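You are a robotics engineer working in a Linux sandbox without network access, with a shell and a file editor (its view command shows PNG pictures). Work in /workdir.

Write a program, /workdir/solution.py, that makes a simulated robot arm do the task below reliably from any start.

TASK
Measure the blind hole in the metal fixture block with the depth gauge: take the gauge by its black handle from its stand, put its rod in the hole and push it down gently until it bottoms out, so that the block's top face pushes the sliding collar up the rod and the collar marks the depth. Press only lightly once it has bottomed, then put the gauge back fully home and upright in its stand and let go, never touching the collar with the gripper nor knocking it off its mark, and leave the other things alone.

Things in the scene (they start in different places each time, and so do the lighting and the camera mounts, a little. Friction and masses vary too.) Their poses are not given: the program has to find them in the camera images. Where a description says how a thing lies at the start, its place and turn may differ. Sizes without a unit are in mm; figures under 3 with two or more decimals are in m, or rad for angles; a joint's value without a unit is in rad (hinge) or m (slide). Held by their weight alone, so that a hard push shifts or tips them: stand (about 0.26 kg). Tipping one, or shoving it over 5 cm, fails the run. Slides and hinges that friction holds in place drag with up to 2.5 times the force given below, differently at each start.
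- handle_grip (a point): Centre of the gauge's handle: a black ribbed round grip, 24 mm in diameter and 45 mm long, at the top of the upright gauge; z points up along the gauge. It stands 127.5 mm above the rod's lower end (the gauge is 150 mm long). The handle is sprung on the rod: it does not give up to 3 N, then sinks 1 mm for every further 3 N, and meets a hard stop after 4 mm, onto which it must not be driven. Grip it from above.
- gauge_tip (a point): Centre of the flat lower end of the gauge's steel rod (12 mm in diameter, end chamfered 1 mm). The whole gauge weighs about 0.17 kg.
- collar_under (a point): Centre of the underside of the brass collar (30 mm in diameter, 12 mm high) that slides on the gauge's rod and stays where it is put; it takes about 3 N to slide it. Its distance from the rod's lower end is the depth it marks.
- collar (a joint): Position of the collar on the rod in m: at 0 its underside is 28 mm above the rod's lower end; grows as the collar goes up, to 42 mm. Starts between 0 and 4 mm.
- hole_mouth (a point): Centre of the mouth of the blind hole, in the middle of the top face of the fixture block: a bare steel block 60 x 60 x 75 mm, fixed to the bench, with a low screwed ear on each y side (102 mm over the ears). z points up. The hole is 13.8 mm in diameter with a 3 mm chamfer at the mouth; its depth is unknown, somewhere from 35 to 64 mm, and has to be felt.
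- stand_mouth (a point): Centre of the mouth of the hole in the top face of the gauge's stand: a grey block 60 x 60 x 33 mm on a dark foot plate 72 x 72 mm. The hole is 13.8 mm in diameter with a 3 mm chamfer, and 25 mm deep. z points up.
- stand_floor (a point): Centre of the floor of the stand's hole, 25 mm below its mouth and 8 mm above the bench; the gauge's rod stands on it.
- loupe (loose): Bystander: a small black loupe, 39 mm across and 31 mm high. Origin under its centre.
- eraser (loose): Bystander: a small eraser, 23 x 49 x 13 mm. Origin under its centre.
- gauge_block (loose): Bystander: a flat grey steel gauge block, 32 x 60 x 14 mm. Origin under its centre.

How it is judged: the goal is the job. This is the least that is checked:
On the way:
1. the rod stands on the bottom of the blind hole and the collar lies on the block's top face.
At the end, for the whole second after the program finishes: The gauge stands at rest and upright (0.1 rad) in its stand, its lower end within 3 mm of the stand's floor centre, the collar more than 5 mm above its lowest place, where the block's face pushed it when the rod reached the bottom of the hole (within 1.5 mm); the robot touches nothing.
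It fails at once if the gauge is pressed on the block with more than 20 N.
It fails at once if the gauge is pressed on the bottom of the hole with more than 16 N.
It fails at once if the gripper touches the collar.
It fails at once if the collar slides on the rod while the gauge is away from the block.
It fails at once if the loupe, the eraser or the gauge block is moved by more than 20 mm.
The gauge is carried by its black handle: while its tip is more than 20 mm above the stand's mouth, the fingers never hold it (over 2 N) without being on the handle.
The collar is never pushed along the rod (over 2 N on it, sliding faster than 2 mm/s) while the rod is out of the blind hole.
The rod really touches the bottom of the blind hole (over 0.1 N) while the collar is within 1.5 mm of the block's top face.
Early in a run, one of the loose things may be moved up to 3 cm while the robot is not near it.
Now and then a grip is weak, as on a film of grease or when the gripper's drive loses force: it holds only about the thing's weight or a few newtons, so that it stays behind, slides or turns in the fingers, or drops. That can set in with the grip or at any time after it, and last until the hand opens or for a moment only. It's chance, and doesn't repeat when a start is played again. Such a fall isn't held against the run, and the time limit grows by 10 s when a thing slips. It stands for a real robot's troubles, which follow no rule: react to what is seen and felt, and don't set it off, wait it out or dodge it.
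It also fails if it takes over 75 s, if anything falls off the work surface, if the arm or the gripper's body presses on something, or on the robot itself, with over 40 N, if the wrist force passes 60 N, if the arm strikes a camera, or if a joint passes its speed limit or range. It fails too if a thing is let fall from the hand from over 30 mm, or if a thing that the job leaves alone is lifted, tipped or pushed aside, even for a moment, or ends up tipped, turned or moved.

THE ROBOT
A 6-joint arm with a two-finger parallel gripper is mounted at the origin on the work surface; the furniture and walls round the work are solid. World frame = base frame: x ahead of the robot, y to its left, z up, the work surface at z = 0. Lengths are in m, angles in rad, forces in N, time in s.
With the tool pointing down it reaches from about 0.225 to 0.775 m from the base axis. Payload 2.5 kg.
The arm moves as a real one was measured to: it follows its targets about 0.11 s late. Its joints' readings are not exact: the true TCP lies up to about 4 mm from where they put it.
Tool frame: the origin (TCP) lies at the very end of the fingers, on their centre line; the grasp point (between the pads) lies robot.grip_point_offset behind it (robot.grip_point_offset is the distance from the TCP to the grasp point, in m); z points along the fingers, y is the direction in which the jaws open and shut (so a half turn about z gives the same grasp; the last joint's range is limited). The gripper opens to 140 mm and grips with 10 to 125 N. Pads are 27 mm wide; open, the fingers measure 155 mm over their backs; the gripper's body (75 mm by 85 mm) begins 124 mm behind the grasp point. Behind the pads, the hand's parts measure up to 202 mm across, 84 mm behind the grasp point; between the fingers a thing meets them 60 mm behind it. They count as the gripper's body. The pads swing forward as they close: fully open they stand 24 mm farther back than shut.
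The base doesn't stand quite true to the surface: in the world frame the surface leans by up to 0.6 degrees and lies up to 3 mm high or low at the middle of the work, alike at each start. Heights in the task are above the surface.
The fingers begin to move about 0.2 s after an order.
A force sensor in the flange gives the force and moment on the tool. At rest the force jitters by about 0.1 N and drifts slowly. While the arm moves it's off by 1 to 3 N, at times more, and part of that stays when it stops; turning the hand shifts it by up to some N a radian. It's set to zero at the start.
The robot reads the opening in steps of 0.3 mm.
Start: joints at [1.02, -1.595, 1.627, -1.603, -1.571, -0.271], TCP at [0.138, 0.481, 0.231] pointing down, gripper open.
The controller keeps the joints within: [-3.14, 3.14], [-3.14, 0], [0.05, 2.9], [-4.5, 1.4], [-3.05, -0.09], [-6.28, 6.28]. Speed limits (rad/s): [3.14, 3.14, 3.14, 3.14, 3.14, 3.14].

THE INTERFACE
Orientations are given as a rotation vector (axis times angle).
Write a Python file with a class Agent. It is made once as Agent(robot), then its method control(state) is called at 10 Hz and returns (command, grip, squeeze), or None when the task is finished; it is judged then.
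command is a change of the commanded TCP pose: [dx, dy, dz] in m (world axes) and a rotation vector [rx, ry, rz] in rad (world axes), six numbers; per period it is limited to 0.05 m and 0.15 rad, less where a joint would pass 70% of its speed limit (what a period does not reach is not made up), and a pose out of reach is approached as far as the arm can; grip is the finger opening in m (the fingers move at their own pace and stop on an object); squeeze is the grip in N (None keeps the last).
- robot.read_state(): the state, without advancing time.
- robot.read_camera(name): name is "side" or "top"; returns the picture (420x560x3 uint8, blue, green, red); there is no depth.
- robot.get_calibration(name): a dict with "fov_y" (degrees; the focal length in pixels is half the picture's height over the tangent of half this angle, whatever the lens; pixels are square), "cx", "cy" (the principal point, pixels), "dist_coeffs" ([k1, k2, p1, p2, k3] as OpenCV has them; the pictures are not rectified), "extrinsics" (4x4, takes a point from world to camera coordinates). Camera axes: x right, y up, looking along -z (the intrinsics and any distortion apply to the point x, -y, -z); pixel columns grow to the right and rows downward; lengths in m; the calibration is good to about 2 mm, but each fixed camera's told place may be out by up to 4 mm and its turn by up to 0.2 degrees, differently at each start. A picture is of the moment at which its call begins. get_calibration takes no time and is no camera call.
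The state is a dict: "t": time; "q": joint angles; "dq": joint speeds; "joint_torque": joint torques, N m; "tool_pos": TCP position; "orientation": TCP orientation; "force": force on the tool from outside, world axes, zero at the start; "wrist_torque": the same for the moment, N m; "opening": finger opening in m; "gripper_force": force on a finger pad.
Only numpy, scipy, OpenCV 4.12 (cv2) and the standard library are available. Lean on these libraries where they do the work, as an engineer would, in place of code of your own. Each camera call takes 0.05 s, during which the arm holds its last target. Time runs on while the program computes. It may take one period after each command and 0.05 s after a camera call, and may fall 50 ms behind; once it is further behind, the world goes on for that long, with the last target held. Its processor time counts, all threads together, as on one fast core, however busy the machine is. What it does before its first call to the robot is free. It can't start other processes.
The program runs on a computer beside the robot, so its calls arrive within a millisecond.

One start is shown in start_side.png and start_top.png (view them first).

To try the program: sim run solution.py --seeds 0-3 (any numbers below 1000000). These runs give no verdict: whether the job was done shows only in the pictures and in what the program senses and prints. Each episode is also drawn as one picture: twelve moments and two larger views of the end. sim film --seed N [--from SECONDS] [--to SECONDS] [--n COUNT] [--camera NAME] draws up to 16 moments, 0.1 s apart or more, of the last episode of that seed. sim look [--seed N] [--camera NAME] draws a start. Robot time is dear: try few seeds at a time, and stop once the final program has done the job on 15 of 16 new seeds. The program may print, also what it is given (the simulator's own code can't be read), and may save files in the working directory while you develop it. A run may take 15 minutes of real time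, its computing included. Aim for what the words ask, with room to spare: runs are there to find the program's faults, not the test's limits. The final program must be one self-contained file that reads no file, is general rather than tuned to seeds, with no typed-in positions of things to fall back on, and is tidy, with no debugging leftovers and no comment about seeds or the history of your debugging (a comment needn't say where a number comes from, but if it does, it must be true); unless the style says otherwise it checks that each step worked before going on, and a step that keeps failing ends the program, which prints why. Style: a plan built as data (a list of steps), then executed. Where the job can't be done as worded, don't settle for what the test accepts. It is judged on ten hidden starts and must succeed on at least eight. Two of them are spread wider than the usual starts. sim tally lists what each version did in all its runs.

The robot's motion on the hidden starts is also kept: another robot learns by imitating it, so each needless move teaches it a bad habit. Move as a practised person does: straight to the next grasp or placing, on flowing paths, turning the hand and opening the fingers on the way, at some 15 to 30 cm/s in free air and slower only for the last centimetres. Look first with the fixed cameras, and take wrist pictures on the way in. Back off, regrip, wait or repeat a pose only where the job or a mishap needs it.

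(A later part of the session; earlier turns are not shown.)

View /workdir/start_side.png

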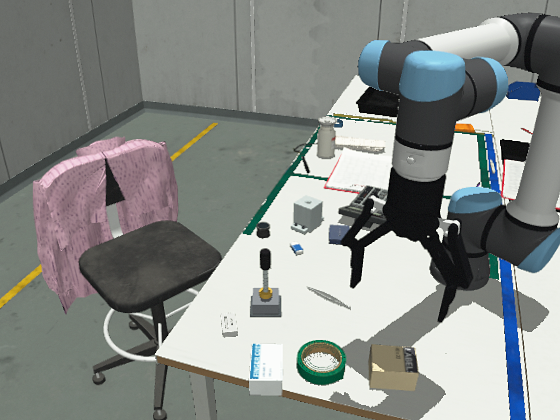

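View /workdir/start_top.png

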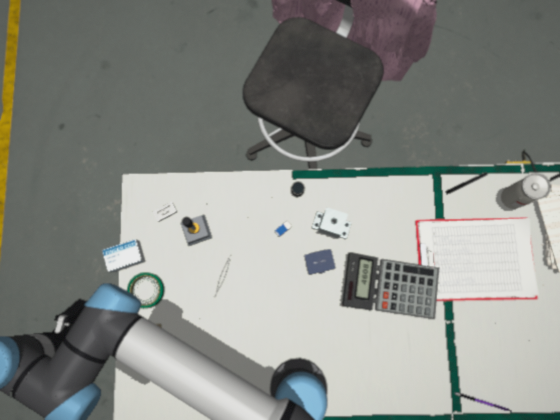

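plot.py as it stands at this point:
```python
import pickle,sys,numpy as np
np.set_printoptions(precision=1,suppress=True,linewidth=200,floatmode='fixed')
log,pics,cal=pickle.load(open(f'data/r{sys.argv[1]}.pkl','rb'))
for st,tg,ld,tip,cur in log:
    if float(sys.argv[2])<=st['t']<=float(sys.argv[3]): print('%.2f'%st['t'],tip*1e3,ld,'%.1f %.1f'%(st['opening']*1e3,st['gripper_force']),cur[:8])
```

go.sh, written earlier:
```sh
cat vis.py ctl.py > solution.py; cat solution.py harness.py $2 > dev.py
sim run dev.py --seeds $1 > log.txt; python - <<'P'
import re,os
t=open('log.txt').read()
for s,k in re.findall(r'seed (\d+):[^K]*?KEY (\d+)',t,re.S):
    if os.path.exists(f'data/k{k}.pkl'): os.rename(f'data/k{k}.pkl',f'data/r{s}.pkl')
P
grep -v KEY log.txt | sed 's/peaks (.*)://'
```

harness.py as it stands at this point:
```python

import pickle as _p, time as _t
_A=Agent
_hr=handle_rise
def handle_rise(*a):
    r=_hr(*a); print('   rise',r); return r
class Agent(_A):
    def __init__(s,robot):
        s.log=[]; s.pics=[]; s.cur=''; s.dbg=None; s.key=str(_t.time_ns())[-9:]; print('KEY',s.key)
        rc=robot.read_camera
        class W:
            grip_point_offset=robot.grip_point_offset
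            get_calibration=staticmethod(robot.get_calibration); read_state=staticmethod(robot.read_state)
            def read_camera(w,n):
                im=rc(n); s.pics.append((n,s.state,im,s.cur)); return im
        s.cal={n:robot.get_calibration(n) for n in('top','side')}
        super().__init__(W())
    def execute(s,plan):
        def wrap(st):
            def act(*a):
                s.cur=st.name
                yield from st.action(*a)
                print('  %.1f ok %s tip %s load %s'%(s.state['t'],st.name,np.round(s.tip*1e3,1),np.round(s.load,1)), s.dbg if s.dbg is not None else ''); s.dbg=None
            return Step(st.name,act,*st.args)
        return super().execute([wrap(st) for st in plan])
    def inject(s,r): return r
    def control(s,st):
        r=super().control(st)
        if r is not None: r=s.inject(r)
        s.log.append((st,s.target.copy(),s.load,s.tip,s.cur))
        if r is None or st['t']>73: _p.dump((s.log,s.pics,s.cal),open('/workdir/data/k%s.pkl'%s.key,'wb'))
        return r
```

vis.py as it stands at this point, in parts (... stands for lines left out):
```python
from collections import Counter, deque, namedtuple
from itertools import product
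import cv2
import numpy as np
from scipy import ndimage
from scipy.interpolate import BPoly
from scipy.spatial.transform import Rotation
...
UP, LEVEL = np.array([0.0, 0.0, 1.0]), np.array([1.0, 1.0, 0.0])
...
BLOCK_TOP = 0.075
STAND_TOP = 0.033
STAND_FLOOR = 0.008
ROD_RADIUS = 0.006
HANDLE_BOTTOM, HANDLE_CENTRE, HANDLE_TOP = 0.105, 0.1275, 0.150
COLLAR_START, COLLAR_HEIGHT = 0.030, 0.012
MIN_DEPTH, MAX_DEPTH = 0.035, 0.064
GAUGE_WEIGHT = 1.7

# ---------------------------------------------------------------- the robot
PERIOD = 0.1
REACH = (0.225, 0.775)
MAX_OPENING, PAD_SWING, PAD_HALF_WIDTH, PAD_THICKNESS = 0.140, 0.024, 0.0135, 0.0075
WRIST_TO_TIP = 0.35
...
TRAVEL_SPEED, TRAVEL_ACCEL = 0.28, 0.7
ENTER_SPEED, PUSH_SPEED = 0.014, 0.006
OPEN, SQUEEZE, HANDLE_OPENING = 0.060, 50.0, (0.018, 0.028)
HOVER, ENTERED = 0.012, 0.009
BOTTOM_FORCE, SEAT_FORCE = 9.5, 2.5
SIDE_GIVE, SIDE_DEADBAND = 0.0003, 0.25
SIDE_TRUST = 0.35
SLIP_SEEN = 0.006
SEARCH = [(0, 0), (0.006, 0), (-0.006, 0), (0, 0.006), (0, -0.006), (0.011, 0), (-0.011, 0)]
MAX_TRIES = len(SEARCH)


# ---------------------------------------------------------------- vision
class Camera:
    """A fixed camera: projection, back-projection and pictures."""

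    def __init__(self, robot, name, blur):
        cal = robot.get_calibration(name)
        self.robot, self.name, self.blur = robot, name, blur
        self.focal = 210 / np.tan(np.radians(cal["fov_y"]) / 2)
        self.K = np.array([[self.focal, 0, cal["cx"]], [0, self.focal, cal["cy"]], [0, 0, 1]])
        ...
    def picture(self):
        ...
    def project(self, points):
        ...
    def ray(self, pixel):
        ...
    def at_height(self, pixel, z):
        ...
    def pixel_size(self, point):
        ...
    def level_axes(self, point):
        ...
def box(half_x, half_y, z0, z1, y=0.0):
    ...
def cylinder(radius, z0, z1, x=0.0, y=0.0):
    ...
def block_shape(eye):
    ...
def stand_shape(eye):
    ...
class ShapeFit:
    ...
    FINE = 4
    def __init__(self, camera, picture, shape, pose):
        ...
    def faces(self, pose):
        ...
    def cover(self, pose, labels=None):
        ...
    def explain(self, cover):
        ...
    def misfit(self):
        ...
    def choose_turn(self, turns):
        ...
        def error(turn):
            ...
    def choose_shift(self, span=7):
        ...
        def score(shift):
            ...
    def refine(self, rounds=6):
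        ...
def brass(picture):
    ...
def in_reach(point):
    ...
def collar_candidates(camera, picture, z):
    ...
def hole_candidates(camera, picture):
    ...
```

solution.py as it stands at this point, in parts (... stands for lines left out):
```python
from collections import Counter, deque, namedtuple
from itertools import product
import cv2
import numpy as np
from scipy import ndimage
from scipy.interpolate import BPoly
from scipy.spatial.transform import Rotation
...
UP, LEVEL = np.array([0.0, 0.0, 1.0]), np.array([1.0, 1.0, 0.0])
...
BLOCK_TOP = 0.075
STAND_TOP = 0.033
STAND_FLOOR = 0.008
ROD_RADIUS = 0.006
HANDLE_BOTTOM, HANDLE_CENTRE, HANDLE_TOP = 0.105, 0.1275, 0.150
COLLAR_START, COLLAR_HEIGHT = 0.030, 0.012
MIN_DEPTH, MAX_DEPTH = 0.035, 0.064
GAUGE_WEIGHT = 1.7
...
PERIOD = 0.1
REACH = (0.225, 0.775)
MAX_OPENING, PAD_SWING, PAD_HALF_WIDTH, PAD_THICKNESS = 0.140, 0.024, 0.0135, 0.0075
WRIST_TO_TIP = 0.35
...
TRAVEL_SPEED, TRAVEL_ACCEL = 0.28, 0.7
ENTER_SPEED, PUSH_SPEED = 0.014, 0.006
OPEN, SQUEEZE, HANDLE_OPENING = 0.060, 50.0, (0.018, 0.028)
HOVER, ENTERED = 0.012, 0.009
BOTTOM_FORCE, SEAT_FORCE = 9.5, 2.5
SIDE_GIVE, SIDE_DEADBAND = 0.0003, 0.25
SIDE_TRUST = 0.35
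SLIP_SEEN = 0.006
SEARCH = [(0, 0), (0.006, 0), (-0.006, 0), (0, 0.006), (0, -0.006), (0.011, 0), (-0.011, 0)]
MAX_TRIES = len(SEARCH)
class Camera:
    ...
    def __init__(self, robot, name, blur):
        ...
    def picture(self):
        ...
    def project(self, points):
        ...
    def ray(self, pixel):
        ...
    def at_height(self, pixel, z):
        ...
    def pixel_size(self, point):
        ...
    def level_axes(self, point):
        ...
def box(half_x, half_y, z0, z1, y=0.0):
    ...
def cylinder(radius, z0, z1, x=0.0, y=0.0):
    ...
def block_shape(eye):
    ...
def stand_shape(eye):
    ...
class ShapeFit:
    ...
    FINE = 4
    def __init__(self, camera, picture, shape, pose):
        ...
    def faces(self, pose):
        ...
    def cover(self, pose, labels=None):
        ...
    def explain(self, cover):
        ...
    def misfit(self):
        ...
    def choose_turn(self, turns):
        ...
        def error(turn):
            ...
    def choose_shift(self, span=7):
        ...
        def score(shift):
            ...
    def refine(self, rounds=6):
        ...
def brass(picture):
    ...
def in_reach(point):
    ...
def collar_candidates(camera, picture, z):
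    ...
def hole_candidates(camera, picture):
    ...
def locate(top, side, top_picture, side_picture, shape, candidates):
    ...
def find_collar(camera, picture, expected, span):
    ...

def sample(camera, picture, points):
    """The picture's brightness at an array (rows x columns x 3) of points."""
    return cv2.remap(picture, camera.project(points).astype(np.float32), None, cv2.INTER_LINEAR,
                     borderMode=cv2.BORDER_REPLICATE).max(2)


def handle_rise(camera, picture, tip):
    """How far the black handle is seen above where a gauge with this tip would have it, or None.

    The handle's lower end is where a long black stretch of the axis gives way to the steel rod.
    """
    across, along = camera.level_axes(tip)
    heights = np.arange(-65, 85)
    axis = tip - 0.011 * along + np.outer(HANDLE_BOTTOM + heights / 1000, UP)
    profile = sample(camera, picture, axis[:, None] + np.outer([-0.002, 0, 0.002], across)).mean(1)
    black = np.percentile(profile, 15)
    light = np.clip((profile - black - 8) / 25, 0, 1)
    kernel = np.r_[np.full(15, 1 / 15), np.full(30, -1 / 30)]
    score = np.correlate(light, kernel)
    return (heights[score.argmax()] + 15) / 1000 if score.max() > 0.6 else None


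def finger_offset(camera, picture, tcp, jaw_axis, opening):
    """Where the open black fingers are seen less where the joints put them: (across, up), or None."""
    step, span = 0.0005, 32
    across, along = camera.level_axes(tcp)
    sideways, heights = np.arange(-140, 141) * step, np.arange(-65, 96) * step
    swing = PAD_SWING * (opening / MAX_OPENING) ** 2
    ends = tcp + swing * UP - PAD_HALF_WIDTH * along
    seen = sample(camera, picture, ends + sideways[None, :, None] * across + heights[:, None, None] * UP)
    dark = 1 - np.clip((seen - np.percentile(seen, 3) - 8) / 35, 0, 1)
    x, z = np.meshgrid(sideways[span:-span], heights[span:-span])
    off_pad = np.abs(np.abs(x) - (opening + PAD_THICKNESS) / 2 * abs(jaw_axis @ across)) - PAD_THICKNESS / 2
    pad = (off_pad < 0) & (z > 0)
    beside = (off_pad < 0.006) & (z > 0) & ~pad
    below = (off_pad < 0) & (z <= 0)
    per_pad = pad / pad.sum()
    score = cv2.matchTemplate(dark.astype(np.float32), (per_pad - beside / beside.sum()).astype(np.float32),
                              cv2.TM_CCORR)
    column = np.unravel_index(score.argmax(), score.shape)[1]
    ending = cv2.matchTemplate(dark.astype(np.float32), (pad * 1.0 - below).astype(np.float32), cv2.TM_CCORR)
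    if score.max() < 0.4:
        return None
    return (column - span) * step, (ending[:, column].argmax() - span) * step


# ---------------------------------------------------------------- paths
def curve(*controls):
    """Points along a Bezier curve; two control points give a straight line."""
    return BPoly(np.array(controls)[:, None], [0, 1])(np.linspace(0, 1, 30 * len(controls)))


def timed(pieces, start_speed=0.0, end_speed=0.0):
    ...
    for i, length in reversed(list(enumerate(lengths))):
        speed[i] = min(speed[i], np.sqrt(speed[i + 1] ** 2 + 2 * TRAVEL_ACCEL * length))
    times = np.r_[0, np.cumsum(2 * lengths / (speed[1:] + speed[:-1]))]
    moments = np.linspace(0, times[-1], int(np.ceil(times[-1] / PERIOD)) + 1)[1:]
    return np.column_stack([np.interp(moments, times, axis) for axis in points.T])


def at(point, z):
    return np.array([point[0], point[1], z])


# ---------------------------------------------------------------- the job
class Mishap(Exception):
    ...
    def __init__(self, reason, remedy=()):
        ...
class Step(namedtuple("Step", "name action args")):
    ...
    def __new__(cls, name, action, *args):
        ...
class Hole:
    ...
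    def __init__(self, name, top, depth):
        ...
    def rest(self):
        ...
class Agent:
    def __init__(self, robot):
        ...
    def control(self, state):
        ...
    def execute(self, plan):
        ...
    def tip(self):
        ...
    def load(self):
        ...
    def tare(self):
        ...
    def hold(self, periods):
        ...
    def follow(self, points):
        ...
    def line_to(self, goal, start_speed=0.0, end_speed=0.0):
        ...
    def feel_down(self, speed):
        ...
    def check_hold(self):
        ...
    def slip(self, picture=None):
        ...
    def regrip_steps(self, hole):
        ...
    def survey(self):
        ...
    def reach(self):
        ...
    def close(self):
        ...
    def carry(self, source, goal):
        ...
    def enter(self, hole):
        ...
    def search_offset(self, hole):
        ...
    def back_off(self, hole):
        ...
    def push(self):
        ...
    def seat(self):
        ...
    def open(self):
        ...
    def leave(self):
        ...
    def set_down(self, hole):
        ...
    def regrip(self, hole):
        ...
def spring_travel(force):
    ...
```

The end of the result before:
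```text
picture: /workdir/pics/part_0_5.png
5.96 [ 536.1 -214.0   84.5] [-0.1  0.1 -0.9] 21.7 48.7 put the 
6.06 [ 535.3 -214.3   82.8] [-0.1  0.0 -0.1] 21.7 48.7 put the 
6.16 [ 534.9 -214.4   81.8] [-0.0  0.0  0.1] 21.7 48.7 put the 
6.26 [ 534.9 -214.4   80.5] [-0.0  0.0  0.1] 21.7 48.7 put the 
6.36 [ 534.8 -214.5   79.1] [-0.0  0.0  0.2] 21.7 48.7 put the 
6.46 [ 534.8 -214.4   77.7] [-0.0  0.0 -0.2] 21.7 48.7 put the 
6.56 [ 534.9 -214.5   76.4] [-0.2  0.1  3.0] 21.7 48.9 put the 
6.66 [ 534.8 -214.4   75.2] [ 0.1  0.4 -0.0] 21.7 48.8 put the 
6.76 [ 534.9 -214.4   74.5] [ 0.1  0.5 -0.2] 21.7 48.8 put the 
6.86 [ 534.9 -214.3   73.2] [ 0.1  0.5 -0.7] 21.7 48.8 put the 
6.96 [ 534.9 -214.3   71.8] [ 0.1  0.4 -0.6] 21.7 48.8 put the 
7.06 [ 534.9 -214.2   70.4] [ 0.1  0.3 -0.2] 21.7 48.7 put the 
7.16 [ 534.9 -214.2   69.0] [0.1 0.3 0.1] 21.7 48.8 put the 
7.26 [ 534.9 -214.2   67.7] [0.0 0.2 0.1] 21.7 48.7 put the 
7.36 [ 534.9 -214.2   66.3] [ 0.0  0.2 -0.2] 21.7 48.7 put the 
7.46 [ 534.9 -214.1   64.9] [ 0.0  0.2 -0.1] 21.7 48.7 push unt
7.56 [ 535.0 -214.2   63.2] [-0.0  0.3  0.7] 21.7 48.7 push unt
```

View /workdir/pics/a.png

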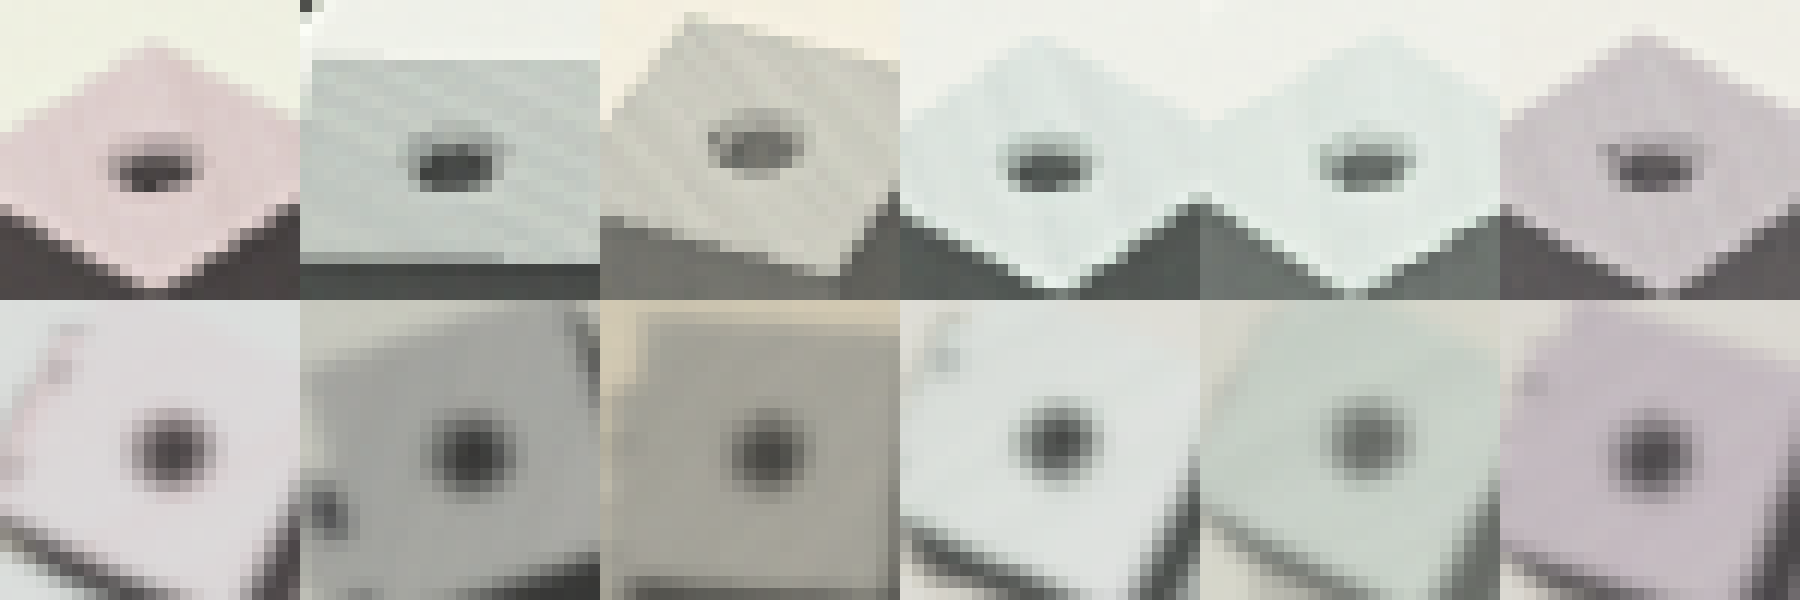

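```bash
cd /workdir; cat > x_map.py <<'E'

_B=Agent
class Agent(_B):
    def enter(s,hole):
        yield from s.hold(3)
        c=np.array([.4868,.2252,0])
        for dx,dy in [(0,y) for y in (-4.5,-3,-1.5,0,1.5,3,4.5)]+[(x,y) for x in(-3,3) for y in (-3,0,3)]+[(-1.5,0),(1.5,0)]:
            p=c+[dx/1e3,dy/1e3,0]
            yield from s.line_to(at(s.target,.0755+s.length)); yield from s.line_to(at(p,.0755+s.length)); yield from s.hold(2); s.tare()
            z0=None
            while s.load[2]<5 and s.tip[2]>.067:
                s.target=s.target-.0005*UP; yield
                if z0 is None and s.load[2]>1.5: z0=round(s.tip[2]*1e3,1)
            print(dx,dy,z0,(s.tip[2]*1e3).round(1),s.load.round(2))
        raise Mishap('x',None)
E
bash go.sh 5 x_map.py
```

```text
seed 5: ran (31.52 s, 0.23 s of it while the program computed)
   {'wrist_N': 4.72, 'joint_speed': 0.37}
  printed:
      0.0 ok find the stand and the block tip [138.1 480.6 122.5] load [ 0. -0.  0.] 
      4.1 ok reach for the handle tip [ 432.9 -223.7   12.7] load [-0.1 -0.  -0. ] ((np.float64(-0.0005), np.float64(0.004)), np.float64(-0.010550189165076839), np.float64(-0.0008102392367450689))
      4.6 ok grip the handle tip [ 433.1 -223.8    8.2] load [-0.6  0.   3.1] 
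       rise 0.002
      6.9 ok lift the gauge out and carry it to the block tip [485.3 220.1  92.7] load [-0.1  0.4 -2.2] 
    0 -4.5 73.1 72.7 [-1.04 -0.17  5.67]
    0 -3 73.1 72.7 [-1.06 -0.15  5.72]
    0 -1.5 73.1 72.7 [-1.16 -0.21  5.88]
    0 0 73.0 72.3 [-1.24 -0.25  5.79]
    0 1.5 None 66.9 [ 0.09  0.12 -0.51]
    0 3 72.9 66.8 [-0.48 -0.74  0.9 ]
    0 4.5 73.0 72.3 [-1.26 -0.53  6.46]
    -3 -3 73.1 72.7 [-0.91 -0.19  5.72]
    -3 0 73.1 72.7 [-0.93 -0.35  5.56]
    -3 3 73.0 72.7 [-0.93 -0.32  5.27]
    3 -3 73.1 72.7 [-1.18 -0.31  5.46]
    3 0 73.1 72.7 [-0.98 -0.25  5.28]
    3 3 73.1 72.7 [-1.   -0.27  5.02]
    -1.5 0 73.0 66.9 [0.31 0.56 0.08]
    1.5 0 73.1 72.7 [-1.08 -0.27  5.85]
    30.2 s, put the rod in the blind hole: x
    Giving up: could not put the rod in the blind hole.
seed 5 drawn, picture: /workdir/pics/film_44_5.png
1 run
```

```bash
cd /workdir; python - <<'E'
s=open('ctl.py').read()
a=s.index('def handle_rise'); b=s.index('# ---------------------------------------------------------------- paths')
s=s[:a]+'''def handle_rise(camera, picture, tip):
    """How far the black handle is seen above where a gauge with this tip would have it, or None.

    The handle's lower end is where a long black stretch of the axis gives way to the steel rod.
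    """
    across, along = camera.level_axes(tip)
    heights = np.arange(-65, 85) / 1000
    front = tip - 0.011 * along + np.outer(HANDLE_BOTTOM + 0.0015 + heights, UP)
    profile = sample(camera, picture, front[:, None] + np.outer([-0.002, 0, 0.002], across)).mean(1)
    light = np.clip((profile - np.percentile(profile, 15) - 8) / 25, 0, 1)
    score = np.correlate(light, np.r_[np.full(15, 1 / 15), np.full(30, -1 / 30)])
    return heights[score.argmax() + 15] if score.max() > 0.6 else None


def finger_offset(camera, picture, tcp, opening):
    """How far across the line of sight the open, black fingers are seen from the TCP, or None."""
    across, along = camera.level_axes(tcp)
    sideways, heights = np.arange(-120, 121) / 2000, np.arange(12, 34) / 1000
    grid = tcp + sideways[None, :, None] * across + heights[:, None, None] * UP
    seen = sample(camera, picture, grid)
    dark = (1 - np.clip((seen - np.percentile(seen, 3) - 8) / 35, 0, 1)).mean(0)
    span = 32
    off_pad = np.abs(np.abs(sideways[span:-span]) - (opening + PAD_THICKNESS) / 2) - PAD_THICKNESS / 2
    pad, beside = off_pad < 0, (off_pad >= 0) & (off_pad < 0.006)
    score = np.correlate(dark, pad / pad.sum() - beside / beside.sum())
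    return (score.argmax() - span) / 2000 if score.max() > 0.4 else None


'''+s[b:]
a=s.index('def at(point, z)')
s=s[:a]+'''def spiral():
    """Evenly spaced level offsets that wind outwards from the centre."""
    length = np.arange(SEARCH_STEP, np.pi * SEARCH_RADIUS ** 2 / SEARCH_PITCH, SEARCH_STEP)
    radius = np.sqrt(length * SEARCH_PITCH / np.pi)
    angle = 2 * np.pi * radius / SEARCH_PITCH
    return radius[:, None] * np.c_[np.cos(angle), np.sin(angle), 0 * angle]


def at(point, z):
    return np.array([point[0], point[1], z])


# ---------------------------------------------------------------- the job
class Mishap(Exception):
    """A step's check failed. The step is tried again, after the steps in `remedy`."""

    def __init__(self, reason, *remedy):
        super().__init__(reason)
        self.remedy = remedy


class Step(namedtuple("Step", "name action args")):
    """One entry of the plan.

    `action(*args)` yields once per control period. If it returns steps, they replace the rest of the plan.
    """

    def __new__(cls, name, action, *args):
        return super().__new__(cls, name, action, args)


class Hole:
    """The stand's hole or the block's."""

    def __init__(self, name, top, depth):
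        self.name, self.top = name, top
        self.depth = depth      # how deep the gauge goes in before it rests
        self.mouth = None       # in the arm's coordinates
        self.seen = None        # the mouth as the side camera has it

    @property
    def rest(self):
        return self.mouth - self.depth * UP

    def as_seen(self, point):
        """A point near this hole, taken from the arm's coordinates to the side camera's."""
        return point + self.seen - self.mouth


class Agent:
    def __init__(self, robot):
        self.top, self.side = Camera(robot, "top", 0.8), Camera(robot, "side", 0.4)
        self.state = robot.read_state()
        self.target = np.array(self.state["tool_pos"])
        self.turn = Rotation.from_rotvec(self.state["orientation"])
        self.sent = self.target, self.turn
        self.grip = self.state["opening"]
        self.grip_height = HANDLE_CENTRE - robot.grip_point_offset
        self.length = self.grip_height      # from the TCP down to the gauge's tip
        self.loads = deque(maxlen=10)       # the latest raw forces on the tip
        self.zero = np.zeros(3)
        self.stand = stand = Hole("stand", STAND_TOP, STAND_TOP - STAND_FLOOR)
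        self.block = block = Hole("block", BLOCK_TOP, COLLAR_START)
        self.measured = False
        self.collar_pixel = None

        self.retake_step = Step("take hold of the gauge anew", self.retake)
        self.plan = [
            Step("find the stand and the block", self.survey),
            Step("reach for the handle", self.reach),
            Step("grip the handle", self.close),
            Step("carry the gauge to the block", self.carry, stand, block),
            Step("put the rod in the blind hole", self.enter, block),
            Step("push until it bottoms out", self.push),
            Step("carry the gauge to the stand", self.carry, block, stand),
            Step("put the rod in the stand", self.enter, stand),
            Step("lower the gauge home", self.lower, stand),
            Step("let go", self.open),
            Step("withdraw", self.withdraw),
            Step("see that the gauge is home", self.inspect),
        ]
        self.run = self.execute(self.plan)

    def control(self, state):
        self.state = state
        moment = state["wrist_torque"]
        self.loads.append([-moment[1] / WRIST_TO_TIP, moment[0] / WRIST_TO_TIP, state["force"][2]])
        try:
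            next(self.run)
        except StopIteration:
            return None
        position, turn = self.sent
        self.sent = self.target, self.turn
        return np.r_[self.target - position, (self.turn * turn.inv()).as_rotvec()], self.grip, SQUEEZE

    def execute(self, plan):
        todo, failures = deque(plan), Counter()
        while todo:
            step = todo.popleft()
            try:
                new_plan = yield from step.action(*step.args)
                todo = deque(new_plan or todo)
            except Mishap as mishap:
                failures[step.name] += 1
                print(f"{self.state['t']:.1f} s, {step.name}: {mishap}")
                if failures[step.name] >= MAX_TRIES:
                    print(f"Giving up: could not {step.name}.")
                    return
                todo.extendleft(reversed([*mishap.remedy, step]))
        print(f"Done: the hole is about {self.block.depth * 1000:.0f} mm deep.")

    def plan_from(self, name):
        return self.plan[[step.name for step in self.plan].index(name):]

    # ---- senses
    @property
    def tip(self):
        return self.state["tool_pos"] - self.length * UP

    @property
    def load(self):
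        """The force on the rod's tip; its level part is taken from the wrist's moment, which is quieter."""
        return self.loads[-1] - self.zero

    @property
    def holding(self):
        return HANDLE_OPENING[0] < self.state["opening"] < HANDLE_OPENING[1]

    def tare(self, periods):
        self.zero = np.median(list(self.loads)[-periods:], axis=0)

    def check_hold(self):
        if not self.holding:
            raise Mishap("the gauge has left the fingers", self.retake_step)

    def has_slid(self, hole, picture):
        """Whether the gauge has slid in the fingers; if so, its new place in them is noted."""
        rise = handle_rise(self.side, picture, hole.as_seen(self.tip))
        slid = rise is not None and abs(rise) >= SLIP_SEEN
        if slid:
            self.length -= rise
        return slid

    def check_slide(self, hole):
        if self.has_slid(hole, self.side.picture()):
            raise Mishap("the gauge slides in the fingers", self.retake_step)

    def tip_seen_in(self, hole, picture):
        """Where the tip is if the gauge is seen standing in this hole, or None."""
        collar = hole.seen + (self.block.depth - hole.depth + COLLAR_HEIGHT / 2) * UP
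        rise = handle_rise(self.side, picture, hole.as_seen(hole.rest))
        if rise is None or find_collar(self.side, picture, collar, 0.01) is None:
            return None
        return hole.rest + rise * UP if hole.depth - rise > 0.015 else None

    # ---- moves
    def hold(self, periods):
        for _ in range(periods):
            yield

    def follow(self, points):
        for self.target in points:
            yield

    def line_to(self, goal):
        yield from self.follow(timed([curve(self.target, goal)]))

    def feel_down(self, speed):
        """One period of descent, giving way to a sideways force that is more than friction."""
        self.check_hold()
        sideways = self.load * LEVEL
        size = np.linalg.norm(sideways)
        give = np.clip(SIDE_GIVE * (size - 0.25 - 0.2 * max(self.load[2], 0)), 0, 0.0005)
        self.target = self.target + sideways * give / max(size, 1e-9) - speed * PERIOD * UP
        yield

    # ---- steps
    def survey(self):
        """Places both holes: across the side camera's view by that camera, along it by the top camera."""
        top_picture, side_picture = self.top.picture(), self.side.picture()
        collar_top = STAND_FLOOR + COLLAR_START + COLLAR_HEIGHT
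        for hole, shape, candidates in (
                (self.stand, stand_shape, collar_candidates(self.top, top_picture, collar_top)),
                (self.block, block_shape, hole_candidates(self.top, top_picture))):
            places = locate(self.top, self.side, top_picture, side_picture, shape, candidates)
            if not places:
                raise Mishap(f"the {hole.name} is not in the pictures")
            above, beside = places
            across = self.side.level_axes(above)[0]
            hole.mouth = at(above + across * ((beside - above) @ across), hole.top)
            hole.seen = at(beside, hole.top)
        self.collar_pixel = find_collar(self.side, side_picture, at(self.stand.seen, collar_top), 0.01)
        yield

    def swing_over(self, hole, tip):
        """Brings the opened hand over a standing gauge, its fingers edge-on to the side camera."""
        across = self.side.level_axes(hole.mouth)[0]
        jaw_axis = across if across @ self.turn.apply([0, 1, 0]) > 0 else -across
        upright = Rotation.from_matrix(np.column_stack([np.cross(jaw_axis, -UP), jaw_axis, -UP]))
        over = tip + (HANDLE_TOP + 0.012) * UP
        high = max(self.target[2], over[2] + min(0.06, np.linalg.norm((over - self.target)[:2])))
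        path = curve(self.target, at((self.target + over) / 2, high), at(over, high), over)
        points = timed([path], end_speed=0.06)
        first, opening, swing = self.turn, self.grip, (upright * self.turn.inv()).as_rotvec()
        for share, self.target in zip(np.linspace(0, 1.15, len(points) + 1)[1:].clip(0, 1), points):
            ease = share ** 2 * (3 - 2 * share)
            self.turn = Rotation.from_rotvec(swing * ease) * first
            self.grip = opening + ease * (OPEN - opening)
            yield

    def go_round_handle(self, tip):
        self.length = self.grip_height
        goal = tip + self.length * UP
        yield from self.follow(timed([curve(self.target, self.target - 0.01 * UP, goal + 0.02 * UP, goal)], 0.06))

    def reach(self):
        """Swings over the gauge, centres the fingers on it by the side camera, and goes down round the handle."""
        stand = self.stand
        yield from self.swing_over(stand, stand.rest)
        picture = self.side.picture()
        self.check_stand(picture)
        offset = finger_offset(self.side, picture, self.state["tool_pos"], self.state["opening"])
        if offset is not None:
            across = self.side.level_axes(stand.mouth)[0]
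            correction = across * ((stand.seen - stand.mouth) @ across - offset)
            for hole in (stand, self.block):
                hole.mouth = hole.mouth + correction
        self.dbg = offset
        yield from self.go_round_handle(stand.rest)

    def check_stand(self, picture):
        """Checks by the collar that the gauge is still where it was first seen."""
        height = STAND_FLOOR + COLLAR_START + COLLAR_HEIGHT / 2
        pixel = find_collar(self.side, picture, at(self.stand.seen, height), 0.04)
        if pixel is None or self.collar_pixel is None or np.linalg.norm(pixel - self.collar_pixel) < 1.0:
            return
        moved = self.side.at_height(pixel, height) - self.side.at_height(self.collar_pixel, height)
        self.stand.mouth, self.stand.seen = self.stand.mouth + moved, self.stand.seen + moved
        self.collar_pixel = pixel
        raise Mishap("the stand has been moved")

    def close(self):
        self.grip = 0.0
        for count in range(12):
            last = self.state["opening"]
            yield
            if count > 1 and abs(self.state["opening"] - last) < 0.002:
                break
        if not self.holding:
            raise Mishap("the fingers did not close on the handle", self.retake_step)

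    def open(self):
        self.grip = OPEN
        for _ in range(10):
            yield
            if self.state["opening"] > HANDLE_OPENING[1] + 0.008:
                return
        raise Mishap("the fingers do not open")

    def carry(self, source, goal):
        """Straight up out of one hole, then in one arc to just above the other."""
        clear = at(self.target, source.top + 0.006 + self.length)
        hover = goal.mouth + (HOVER + self.length) * UP
        high = BLOCK_TOP + 0.055 + self.length
        arc = curve(clear, at(clear, high), at(hover, high), hover)
        check_height = self.state["tool_pos"][2] + 0.008
        for self.target in timed([curve(self.target, clear), arc], end_speed=0.03):
            yield
            self.check_hold()
            if self.state["tool_pos"][2] > check_height:
                check_height = np.inf
                self.check_slide(source)

    def line_up(self, hole):
        """Corrects for where the side camera sees the gauge in the hand, and ends just above the mouth."""
        picture = self.side.picture()
        self.has_slid(hole, picture)
        if hole is self.block:
            collar = hole.as_seen(self.tip) + (self.block.depth + COLLAR_HEIGHT / 2) * UP
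            pixel = find_collar(self.side, picture, collar, 0.012)
            if pixel is not None:
                across = self.side.level_axes(collar)[0]
                error = (self.side.at_height(pixel, collar[2]) - collar) @ across
                hole.mouth = hole.mouth - across * np.clip(error, -0.005, 0.005)
                self.dbg = error
        start, aim = self.target, hole.mouth + (0.007 + self.length) * UP
        yield from self.follow(start + np.outer([0.5, 0.85, 1.0], aim - start))

    def enter(self, hole):
        """Lowers the rod into the mouth; if it lands on the rim, slides it about until it drops in."""
        yield from self.line_up(hole)
        self.tare(2)
        free, search, centre = 2, iter(spiral()), None
        while self.tip[2] > hole.top - ENTERED:
            if self.load[2] < TOUCH_FORCE:
                if centre is None:
                    free += 1
                    self.tare(min(free, 6))
                yield from self.feel_down(ENTER_SPEED)
                continue
            if centre is None:
                centre = self.target
            if not (yield from self.slide_on_rim(centre, search)):
                raise Mishap("the rod does not find the hole", Step("lift the rod clear", self.back_off, hole))
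        hole.mouth = at(self.target, hole.top)

    def slide_on_rim(self, centre, search):
        """Follows the spiral under a light press. Returns whether the rod dropped."""
        rim = self.state["tool_pos"][2]
        height = rim - 0.0007
        self.target = at(self.target, height)
        yield
        while self.load[2] > TOUCH_FORCE:
            self.check_hold()
            offset = next(search, None)
            if offset is None:
                return False
            height = max(height + 0.00006 * (self.load[2] - SEARCH_FORCE), rim - 0.002)
            self.target = at(centre + offset, height)
            yield
        self.target = at(self.state["tool_pos"], height)
        return True

    def back_off(self, hole):
        yield from self.line_to(at(self.target, hole.top + HOVER + self.length))

    def push(self):
        """Pushes the collar up until the force climbs beyond all that its friction can give."""
        hole, count = self.block, 0
        while True:
            depth = hole.top - self.tip[2]
            if depth > MAX_DEPTH + 0.009:
                raise Mishap("no bottom is felt", self.retake_step)
            if depth < COLLAR_START - 0.009 and self.load[2] < TOUCH_FORCE:
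                self.tare(10)
            climb = self.loads[-1][2] - np.median(self.loads, axis=0)[2]
            if self.load[2] > BOTTOM_FORCE + np.interp(climb, [2, 3], [1.5, 0]):
                yield
                if self.load[2] > BOTTOM_FORCE:
                    break
            speed = np.interp(depth, [MIN_DEPTH - 0.016, MIN_DEPTH - 0.009], [0.03, PUSH_SPEED])
            if self.load[2] > 6 and climb > 1.2:
                speed = PUSH_SPEED / 2
            yield from self.feel_down(speed)
            count += 1
            if count % 10 == 0 and self.load[2] < 6 or count % 20 == 0:
                self.check_slide(hole)
        depth = hole.top - self.tip[2] - (self.load[2] - HANDLE_YIELD) / HANDLE_STIFFNESS
        if depth < MIN_DEPTH - 0.008:
            raise Mishap("the rod sticks in the hole", self.retake_step)
        hole.mouth, hole.depth, self.measured = at(self.target, hole.top), depth, True

    def lower(self, hole):
        """Lowers the gauge until the hole it is in carries it."""
        while self.load[2] < SEAT_FORCE:
            gap = self.tip[2] - hole.rest[2]
            if gap < -0.008:
                raise Mishap("the gauge does not come to rest", self.retake_step)
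            yield from self.feel_down(np.interp(gap, [0.004, 0.012], [0.007, 0.03]))
        if self.tip[2] - hole.rest[2] > 0.007:
            raise Mishap("the rod sticks in the hole", Step("lift the rod clear", self.back_off, hole),
                         Step("put the rod in again", self.enter, hole))

    def withdraw(self):
        yield from self.line_to(at(self.target, STAND_FLOOR + HANDLE_TOP + 0.025))

    def inspect(self):
        yield
        tip = self.tip_seen_in(self.stand, self.side.picture())
        self.dbg = tip
        if tip is None or abs(tip[2] - STAND_FLOOR) > 0.007:
            raise Mishap("the gauge is not seen home in its stand with its collar raised")

    def retake(self):
        """Sets down a gauge that slips, grips it afresh, and returns the steps that are left."""
        yield from self.hold(2)
        hole = min((self.stand, self.block), key=lambda hole: np.linalg.norm((hole.mouth - self.tip)[:2]))
        if self.holding:
            self.has_slid(hole, self.side.picture())
            self.tare(1)
            while self.holding and self.tip[2] > hole.rest[2] + 0.002 and self.load[2] < SEAT_FORCE:
                yield from self.feel_down(0.015)
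        yield from self.open()
        tip = self.tip_seen_in(hole, self.side.picture())
        if tip is None:
            raise Mishap("the gauge stands in neither hole")
        if hole is self.stand:
            tip = hole.rest
        if np.linalg.norm((tip - self.target)[:2]) > 0.008:
            yield from self.swing_over(hole, tip)
        self.length = self.grip_height
        yield from self.line_to(tip + self.length * UP)
        yield from self.hold(2)
        self.tare(2)
        self.zero[2] -= GAUGE_WEIGHT
        yield from self.close()
        if hole is self.block:
            return self.plan_from("push until it bottoms out")
        return self.plan_from("lower the gauge home" if self.measured else "carry the gauge to the block")
'''
open('ctl.py','w').write(s)
s=open('vis.py').read()
a=s.index('GAUGE_WEIGHT = 1.7'); b=s.index('\n\n# ---------------------------------------------------------------- vision')
s=s[:a]+'''GAUGE_WEIGHT = 1.7                      # N
HANDLE_YIELD = 3.0 + GAUGE_WEIGHT       # N on the tip at which the handle starts to sink
HANDLE_STIFFNESS = 3000.0               # N/m

# ---------------------------------------------------------------- the robot
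PERIOD = 0.1
REACH = (0.225, 0.775)
PAD_THICKNESS = 0.0075
WRIST_TO_TIP = 0.35                     # lever from the force sensor to the held gauge's tip

# ---------------------------------------------------------------- how the job is done (m, s, N)
TRAVEL_SPEED, TRAVEL_ACCEL = 0.28, 0.7
ENTER_SPEED, PUSH_SPEED = 0.014, 0.007
OPEN, SQUEEZE = 0.060, 50.0
HANDLE_OPENING = (0.018, 0.028)         # finger openings that mean the handle is held
HOVER, ENTERED = 0.012, 0.009           # the tip's height over a mouth on arrival; its depth once in
TOUCH_FORCE, SEAT_FORCE, SEARCH_FORCE = 2.2, 2.5, 5.5
BOTTOM_FORCE = 9.5                      # the collar alone resists with up to 7.5 N
SIDE_GIVE = 0.0003                      # sideways step per newton of side load
SEARCH_STEP, SEARCH_PITCH, SEARCH_RADIUS = 0.0008, 0.0024, 0.008
SLIP_SEEN = 0.005                       # the least slide that the side camera shows for certain
MAX_TRIES = 4
'''+s[b:]
open('vis.py','w').write(s)
s=open('harness.py').read()
a=s.index('    def execute'); b=s.index('    def inject')
s=s[:a]+s[b:]
s=s.replace("_hr=handle_rise","""class Step(namedtuple("Step","name action args")):
    def __new__(cls,name,action,*args):
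        def act(*a):
            s=action.__self__; s.cur=name
            r=yield from action(*a)
            if name[:4] not in('find','let ','with','grip'): print('  %.1f ok %s tip %s load %.1f'%(s.state['t'],name,np.round(s.tip*1e3,1),s.load[2]), np.round(np.array(s.dbg)*1e3,1) if s.dbg is not None else '','rise',RISE,); s.dbg=None; RISE.clear()
            return r
        return super().__new__(cls,name,act,args)
RISE=[]
_hr=handle_rise""").replace("print('   rise',r)","RISE.append(None if r is None else round(r*1e3))")
open('harness.py','w').write(s)
E
sed -i 's/^grep -v KEY log.txt/grep -v -e KEY -e drawn -e printed log.txt/' go.sh
bash go.sh 5,11,16-19
```

```text
seed 5: ran (24.32 s, 0.17 s of it while the program computed)
   {'wrist_N': 9.31, 'joint_speed': 0.37}
      4.1 ok reach for the handle tip [ 434.1 -227.1   12.7] load -0.3 0.0 rise []
      7.0 ok carry the gauge to the block tip [486.6 216.5  92.7] load -2.1  rise [0]
      10.6 ok put the rod in the blind hole tip [485.9 224.2  65.2] load 0.0 0.5 rise [3]
      16.7 ok push until it bottoms out tip [486.2 224.3  13.6] load 10.7  rise [1, 1, 0, 1, 0]
      19.3 ok carry the gauge to the stand tip [ 434.4 -224.9   52.1] load -0.6  rise [1]
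      21.0 ok put the rod in the stand tip [ 434.2 -227.2   23.1] load 0.3  rise [1]
      21.9 ok lower the gauge home tip [ 434.3 -227.2    8.2] load 3.5  rise []
      23.0 ok see that the gauge is home tip [ 434.4 -227.3   73.6] load 1.0 [ 434.3 -227.2    9. ] rise [1]
    Done: the hole is about 59 mm deep.
seed 11: ran (19.2 s, 0.2 s of it while the program computed)
   {'wrist_N': 9.71, 'joint_speed': 0.35}
      3.2 ok reach for the handle tip [534.7 133.8  12.7] load -1.0 -6.5 rise []
      5.8 ok carry the gauge to the block tip [ 537.8 -211.3   92.7] load -1.5  rise [-1]
      7.5 ok put the rod in the blind hole tip [ 535.5 -215.7   65.7] load 0.1 -2.6 rise [0]
      11.9 ok push until it bottoms out tip [ 535.8 -216.    25. ] load 10.9  rise [0, 0, -1, 0]
      14.2 ok carry the gauge to the stand tip [534.4 131.9  52.2] load -0.9  rise [-2]
      15.8 ok put the rod in the stand tip [534.6 133.7  23.1] load 0.4  rise [2]
      16.8 ok lower the gauge home tip [534.6 133.7   8.2] load 3.7  rise []
      17.9 ok see that the gauge is home tip [534.8 133.7  73.7] load 1.4 [534.7 133.7   9. ] rise [1]
    Done: the hole is about 48 mm deep.
seed 16: ran (21.67 s, 0.17 s of it while the program computed)
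   {'wrist_N': 9.5, 'joint_speed': 0.35}
      4.6 ok reach for the handle tip [ 546.4 -344.3   12.6] load -0.6 -1.5 rise []
      7.5 ok carry the gauge to the block tip [540.8  99.9  92.7] load -0.9  rise [0]
      10.0 ok put the rod in the blind hole tip [541.9 103.2  65.5] load 0.7 -0.2 rise [1]
      14.1 ok push until it bottoms out tip [542.3 103.2  27.4] load 11.4  rise [2, 2]
      16.7 ok carry the gauge to the stand tip [ 546.2 -342.1   52.1] load -0.8  rise [2]
      18.3 ok put the rod in the stand tip [ 546.4 -344.4   23. ] load 0.3  rise [1]
      19.2 ok lower the gauge home tip [ 546.5 -344.4    8.2] load 3.9  rise []
      20.3 ok see that the gauge is home tip [ 546.6 -344.5   73.7] load 1.8 [ 546.5 -344.4    9. ] rise [1]
    Done: the hole is about 45 mm deep.
seed 17: ran (18.79 s, 0.14 s of it while the program computed)
   {'wrist_N': 9.05, 'joint_speed': 0.36}
      3.2 ok reach for the handle tip [503.4  98.6  12.7] load 0.3 2.5 rise []
      5.8 ok carry the gauge to the block tip [ 461.3 -269.6   92.6] load -1.8  rise [1]
      7.5 ok put the rod in the blind hole tip [ 460.2 -273.8   65. ] load 0.0 -0.7 rise [0]
      11.4 ok push until it bottoms out tip [ 460.4 -274.2   28. ] load 10.7  rise [-1]
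      13.8 ok carry the gauge to the stand tip [503.3  96.8  52.1] load -0.8  rise [-1]
      15.4 ok put the rod in the stand tip [503.6  98.6  23.1] load 0.1  rise [1]
      16.3 ok lower the gauge home tip [503.7  98.6   8.2] load 5.3  rise []
      17.4 ok see that the gauge is home tip [503.9  98.6  73.6] load 1.5 [503.7  98.6  10. ] rise [2]
    Done: the hole is about 45 mm deep.
seed 18: ran (21.56 s, 0.16 s of it while the program computed)
   {'wrist_N': 9.55, 'joint_speed': 0.36}
      3.7 ok reach for the handle tip [470.1 -97.9  12.7] load -0.5 -3.0 rise []
      6.5 ok carry the gauge to the block tip [430.8 312.9  92.7] load -1.0  rise [0]
      10.2 ok put the rod in the blind hole tip [430.5 320.7  64.8] load 0.0 2.8 rise [4]
      14.1 ok push until it bottoms out tip [430.9 320.9  28. ] load 11.0  rise [1, 1]
      16.6 ok carry the gauge to the stand tip [469.8 -95.8  52.2] load -0.9  rise [1]
      18.2 ok put the rod in the stand tip [470.1 -98.   23.1] load -0.2  rise [1]
      19.1 ok lower the gauge home tip [470.2 -98.    8.2] load 4.1  rise []
      20.2 ok see that the gauge is home tip [470.3 -98.1  73.6] load 1.0 [470.2 -98.    9. ] rise [1]
    Done: the hole is about 45 mm deep.
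seed 19: ran (21.04 s, 0.19 s of it while the program computed)
   {'wrist_N': 8.83, 'joint_speed': 0.35}
      4.0 ok reach for the handle tip [ 526.2 -162.9   12.7] load -1.8 -5.5 rise []
      6.8 ok carry the gauge to the block tip [532.7 256.1  92.8] load -1.5  rise [-1]
      8.4 ok put the rod in the blind hole tip [534.  261.4  65. ] load -0.6 1.3 rise [3]
      13.5 ok push until it bottoms out tip [534.4 261.5  19.6] load 11.3  rise [2, 2, 3]
      16.0 ok carry the gauge to the stand tip [ 526. -161.   52.] load -1.1  rise [1]
      17.7 ok put the rod in the stand tip [ 526. -163.   23.] load -0.4  rise [1]
      18.6 ok lower the gauge home tip [ 526.1 -163.1    8.2] load 4.6  rise []
      19.7 ok see that the gauge is home tip [ 526.3 -163.2   73.7] load 1.9 [ 526.2 -163.1    9. ] rise [1]
    Done: the hole is about 53 mm deep.
6 run
```

```bash
cd /workdir; python plot.py 18 6.4 10.3 | cut -c1-50; echo; python plot.py 16 8.3 10 | cut -c1-50; echo;  python plot.py 16 12.6 14.5 | cut -c1-50; python plot.py 5 7.9 10.6 | cut -c1-50
```

```text
6.46 [430.8 312.9  92.7] [-0.1  0.6 -1.0] 21.7 48.
6.61 [430.6 317.4  86.7] [-0.1  0.1 -1.4] 21.7 48.
6.71 [431.6 318.0  84.5] [-0.0 -0.0 -0.8] 21.7 48.
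6.81 [432.4 318.3  82.8] [ 0.0  0.0 -0.1] 21.7 48.
6.91 [432.9 318.5  81.7] [ 0.0  0.0 -0.3] 21.7 48.
7.01 [433.0 318.6  80.4] [-0.0 -0.0  0.0] 21.7 48.
7.11 [433.0 318.6  79.0] [-0.0 -0.0  0.1] 21.7 48.
7.21 [433.0 318.6  77.7] [-0.0 -0.0  0.6] 21.7 48.
7.31 [433.0 318.6  76.3] [-0.0 -0.0  0.3] 21.7 48.
7.41 [433.0 318.6  74.9] [ 0.0 -0.0 -0.0] 21.7 48.
7.51 [433.0 318.6  73.5] [0.0 0.0 0.0] 21.7 48.7 p
7.61 [433.1 318.6  72.4] [-1.0 -0.3  5.2] 21.7 49.
7.71 [433.2 318.7  71.6] [-1.4 -0.4  7.5] 21.7 49.
7.81 [433.1 318.8  72.0] [-1.2 -0.7  6.5] 21.7 49.
7.91 [432.8 319.1  72.1] [-0.3 -0.9  6.1] 21.7 49.
8.01 [432.4 318.8  72.3] [ 0.8 -0.3  5.7] 21.7 49.
8.11 [432.3 318.2  72.3] [1.2 0.6 5.6] 21.7 49.3 p
8.21 [432.6 317.6  72.4] [0.6 1.4 5.5] 21.7 49.3 p
8.31 [433.0 317.2  72.3] [-0.7  1.4  5.9] 21.7 49.
8.41 [433.7 317.1  72.3] [-1.1  0.6  6.1] 21.7 49.
8.51 [434.4 317.2  72.3] [-1.3 -0.0  5.9] 21.7 49.
8.61 [435.0 317.7  72.3] [-1.2 -0.5  6.5] 21.7 49.
8.71 [435.4 318.3  72.3] [-1.0 -1.0  5.9] 21.7 49.
8.81 [435.6 319.0  72.4] [-0.5 -1.3  5.5] 21.7 49.
8.91 [435.5 319.7  72.4] [ 0.1 -1.4  5.6] 21.7 49.
9.01 [435.2 320.4  72.4] [ 0.7 -1.3  5.2] 21.7 49.
9.11 [434.7 321.0  72.5] [ 1.1 -1.0  5.1] 21.7 49.
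9.21 [434.0 321.4  72.5] [ 1.2 -0.7  5.2] 21.7 49.
9.31 [433.2 321.6  72.4] [ 1.3 -0.4  5.6] 21.7 49.
9.41 [432.5 321.6  72.4] [ 1.4 -0.0  5.3] 21.7 49.
9.51 [431.7 321.3  72.4] [1.2 0.3 4.8] 21.7 49.2 p
9.61 [430.6 320.8  71.9] [-0.0  0.0 -0.4] 21.7 49.
9.71 [430.2 320.4  71.6] [-0.0 -0.1  0.3] 21.7 49.
9.81 [430.4 320.7  70.4] [ 0.0  0.0 -0.1] 21.7 49.
9.91 [430.5 320.7  69.0] [0.0 0.0 0.2] 21.7 49.4 p
10.01 [430.5 320.7  67.6] [-0.0 -0.0  0.3] 21.7 49
10.11 [430.5 320.7  66.2] [-0.0  0.0 -0.0] 21.7 49
10.21 [430.5 320.7  64.8] [-0.0  0.0 -0.2] 21.7 49

8.32 [540.6 104.6  76.2] [-0.0  0.1  0.1] 21.7 48.
8.42 [540.6 104.6  74.9] [-0.1  0.0 -0.3] 21.7 48.
8.52 [540.6 104.6  73.5] [-0.3  0.1  3.8] 21.7 49.
8.62 [540.8 104.6  72.8] [-1.0  0.0  5.7] 21.7 49.
8.72 [540.7 104.7  73.0] [-0.9 -0.3  4.9] 21.7 49.
8.82 [540.4 105.0  73.1] [-0.0 -0.5  5.0] 21.7 49.
8.92 [540.0 104.7  73.1] [ 1.0 -0.1  4.8] 21.7 49.
9.02 [539.9 104.1  73.1] [0.9 0.9 5.4] 21.7 49.2 p
9.12 [540.1 103.5  73.1] [0.1 1.6 4.8] 21.7 49.2 p
9.22 [540.6 103.0  73.0] [-1.0  0.6  5.4] 21.7 49.
9.32 [541.3 102.9  73.0] [-1.1  0.5  5.5] 21.7 49.
9.42 [541.9 103.2  72.6] [ 0.1  0.3 -0.3] 21.7 49.
9.52 [542.3 103.4  72.2] [ 0.0  0.1 -0.4] 21.7 49.
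9.62 [542.0 103.2  71.1] [-0.0  0.1 -0.1] 21.7 49.
9.72 [541.9 103.2  69.7] [ 0.1  0.2 -0.1] 21.7 49.
9.82 [541.9 103.2  68.3] [0.2 0.2 0.2] 21.7 49.7 p
9.92 [541.9 103.2  66.9] [0.2 0.2 0.9] 21.7 49.7 p

12.62 [542.2 103.2  37.2] [-1.2  0.2  7.0] 21.7 50
12.72 [542.2 103.2  36.5] [-1.2  0.2  7.0] 21.7 50
12.82 [542.2 103.2  35.8] [-1.2  0.2  7.0] 21.7 50
12.92 [542.2 103.2  35.1] [-1.2  0.2  7.0] 21.7 50
13.02 [542.2 103.2  34.4] [-1.2  0.2  7.2] 21.7 50
13.12 [542.2 103.2  33.7] [-1.2  0.2  6.7] 21.7 50
13.22 [542.2 103.2  33.0] [-1.2  0.1  7.3] 21.7 50
13.32 [542.2 103.2  32.3] [-1.1  0.2  7.5] 21.7 50
13.42 [542.2 103.2  31.6] [-1.1  0.1  7.6] 21.7 50
13.52 [542.2 103.2  30.9] [-1.1  0.2  7.8] 21.7 50
13.62 [542.2 103.2  30.2] [-1.1  0.1  7.9] 21.7 50
13.72 [542.2 103.2  29.5] [-1.1  0.1  7.7] 21.7 50
13.82 [542.2 103.2  28.8] [-1.2  0.2  7.4] 21.7 50
13.92 [542.2 103.2  28.2] [-1.6  0.1  9.4] 21.7 50
14.02 [542.3 103.2  27.6] [-1.9  0.1 10.7] 21.7 50
14.12 [542.3 103.2  27.4] [-2.1  0.1 11.4] 21.7 50
14.22 [542.2 103.2  28.0] [-1.5  0.1  9.5] 21.7 50
14.32 [541.8 103.2  31.5] [ 0.1  0.2 -2.4] 21.7 49
14.42 [541.7 103.3  41.3] [ 0.3  0.4 -1.9] 21.7 49
7.92 [487.7 221.6  74.9] [-0.1 -0.0  0.1] 21.7 48.
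8.02 [487.7 221.6  73.5] [0.0 0.0 0.3] 21.7 48.7 p
8.12 [487.8 221.6  72.4] [-1.1 -0.1  5.9] 21.7 49.
8.22 [487.9 221.6  71.6] [-1.4 -0.1  7.8] 21.7 49.
8.32 [487.8 221.8  72.0] [-1.2 -0.4  7.0] 21.7 49.
8.42 [487.5 222.0  72.2] [-0.2 -0.6  6.4] 21.7 49.
8.52 [487.1 221.7  72.3] [ 0.9 -0.2  5.9] 21.7 49.
8.62 [487.0 221.2  72.4] [1.2 0.7 5.5] 21.7 49.2 p
8.72 [487.3 220.6  72.4] [0.6 1.5 6.1] 21.7 49.2 p
8.82 [487.7 220.2  72.4] [-1.0  1.4  6.8] 21.7 49.
8.92 [488.4 220.0  72.4] [-1.4  0.7  6.5] 21.7 49.
9.02 [489.1 220.2  72.4] [-1.5  0.1  6.3] 21.7 49.
9.12 [489.7 220.6  72.5] [-1.3 -0.3  6.8] 21.7 49.
9.22 [490.1 221.2  72.5] [-1.0 -0.9  6.2] 21.7 49.
9.32 [490.3 221.9  72.6] [-0.5 -1.4  6.5] 21.7 49.
9.42 [490.2 222.7  72.7] [ 0.1 -1.5  6.3] 21.7 49.
9.52 [489.9 223.4  72.7] [ 0.6 -1.3  5.7] 21.7 49.
9.62 [489.3 223.9  72.8] [ 1.0 -1.0  6.0] 21.7 49.
9.72 [488.7 224.3  72.8] [ 1.2 -0.6  5.2] 21.7 49.
9.82 [487.9 224.5  72.8] [ 1.3 -0.2  4.8] 21.7 49.
9.92 [487.1 224.5  72.8] [1.0 0.1 3.6] 21.7 49.0 p
10.02 [486.0 224.2  72.3] [ 0.2 -0.0  0.2] 21.7 48
10.12 [485.5 224.0  71.9] [ 0.3 -0.1  0.3] 21.7 48
10.22 [485.8 224.2  70.8] [0.2 0.0 0.3] 21.7 48.8 
10.32 [485.8 224.2  69.4] [ 0.2 -0.0  0.0] 21.7 48
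10.42 [485.9 224.2  68.0] [0.1 0.0 0.2] 21.7 48.8 
10.52 [485.9 224.2  66.6] [0.1 0.2 0.0] 21.7 48.8
```

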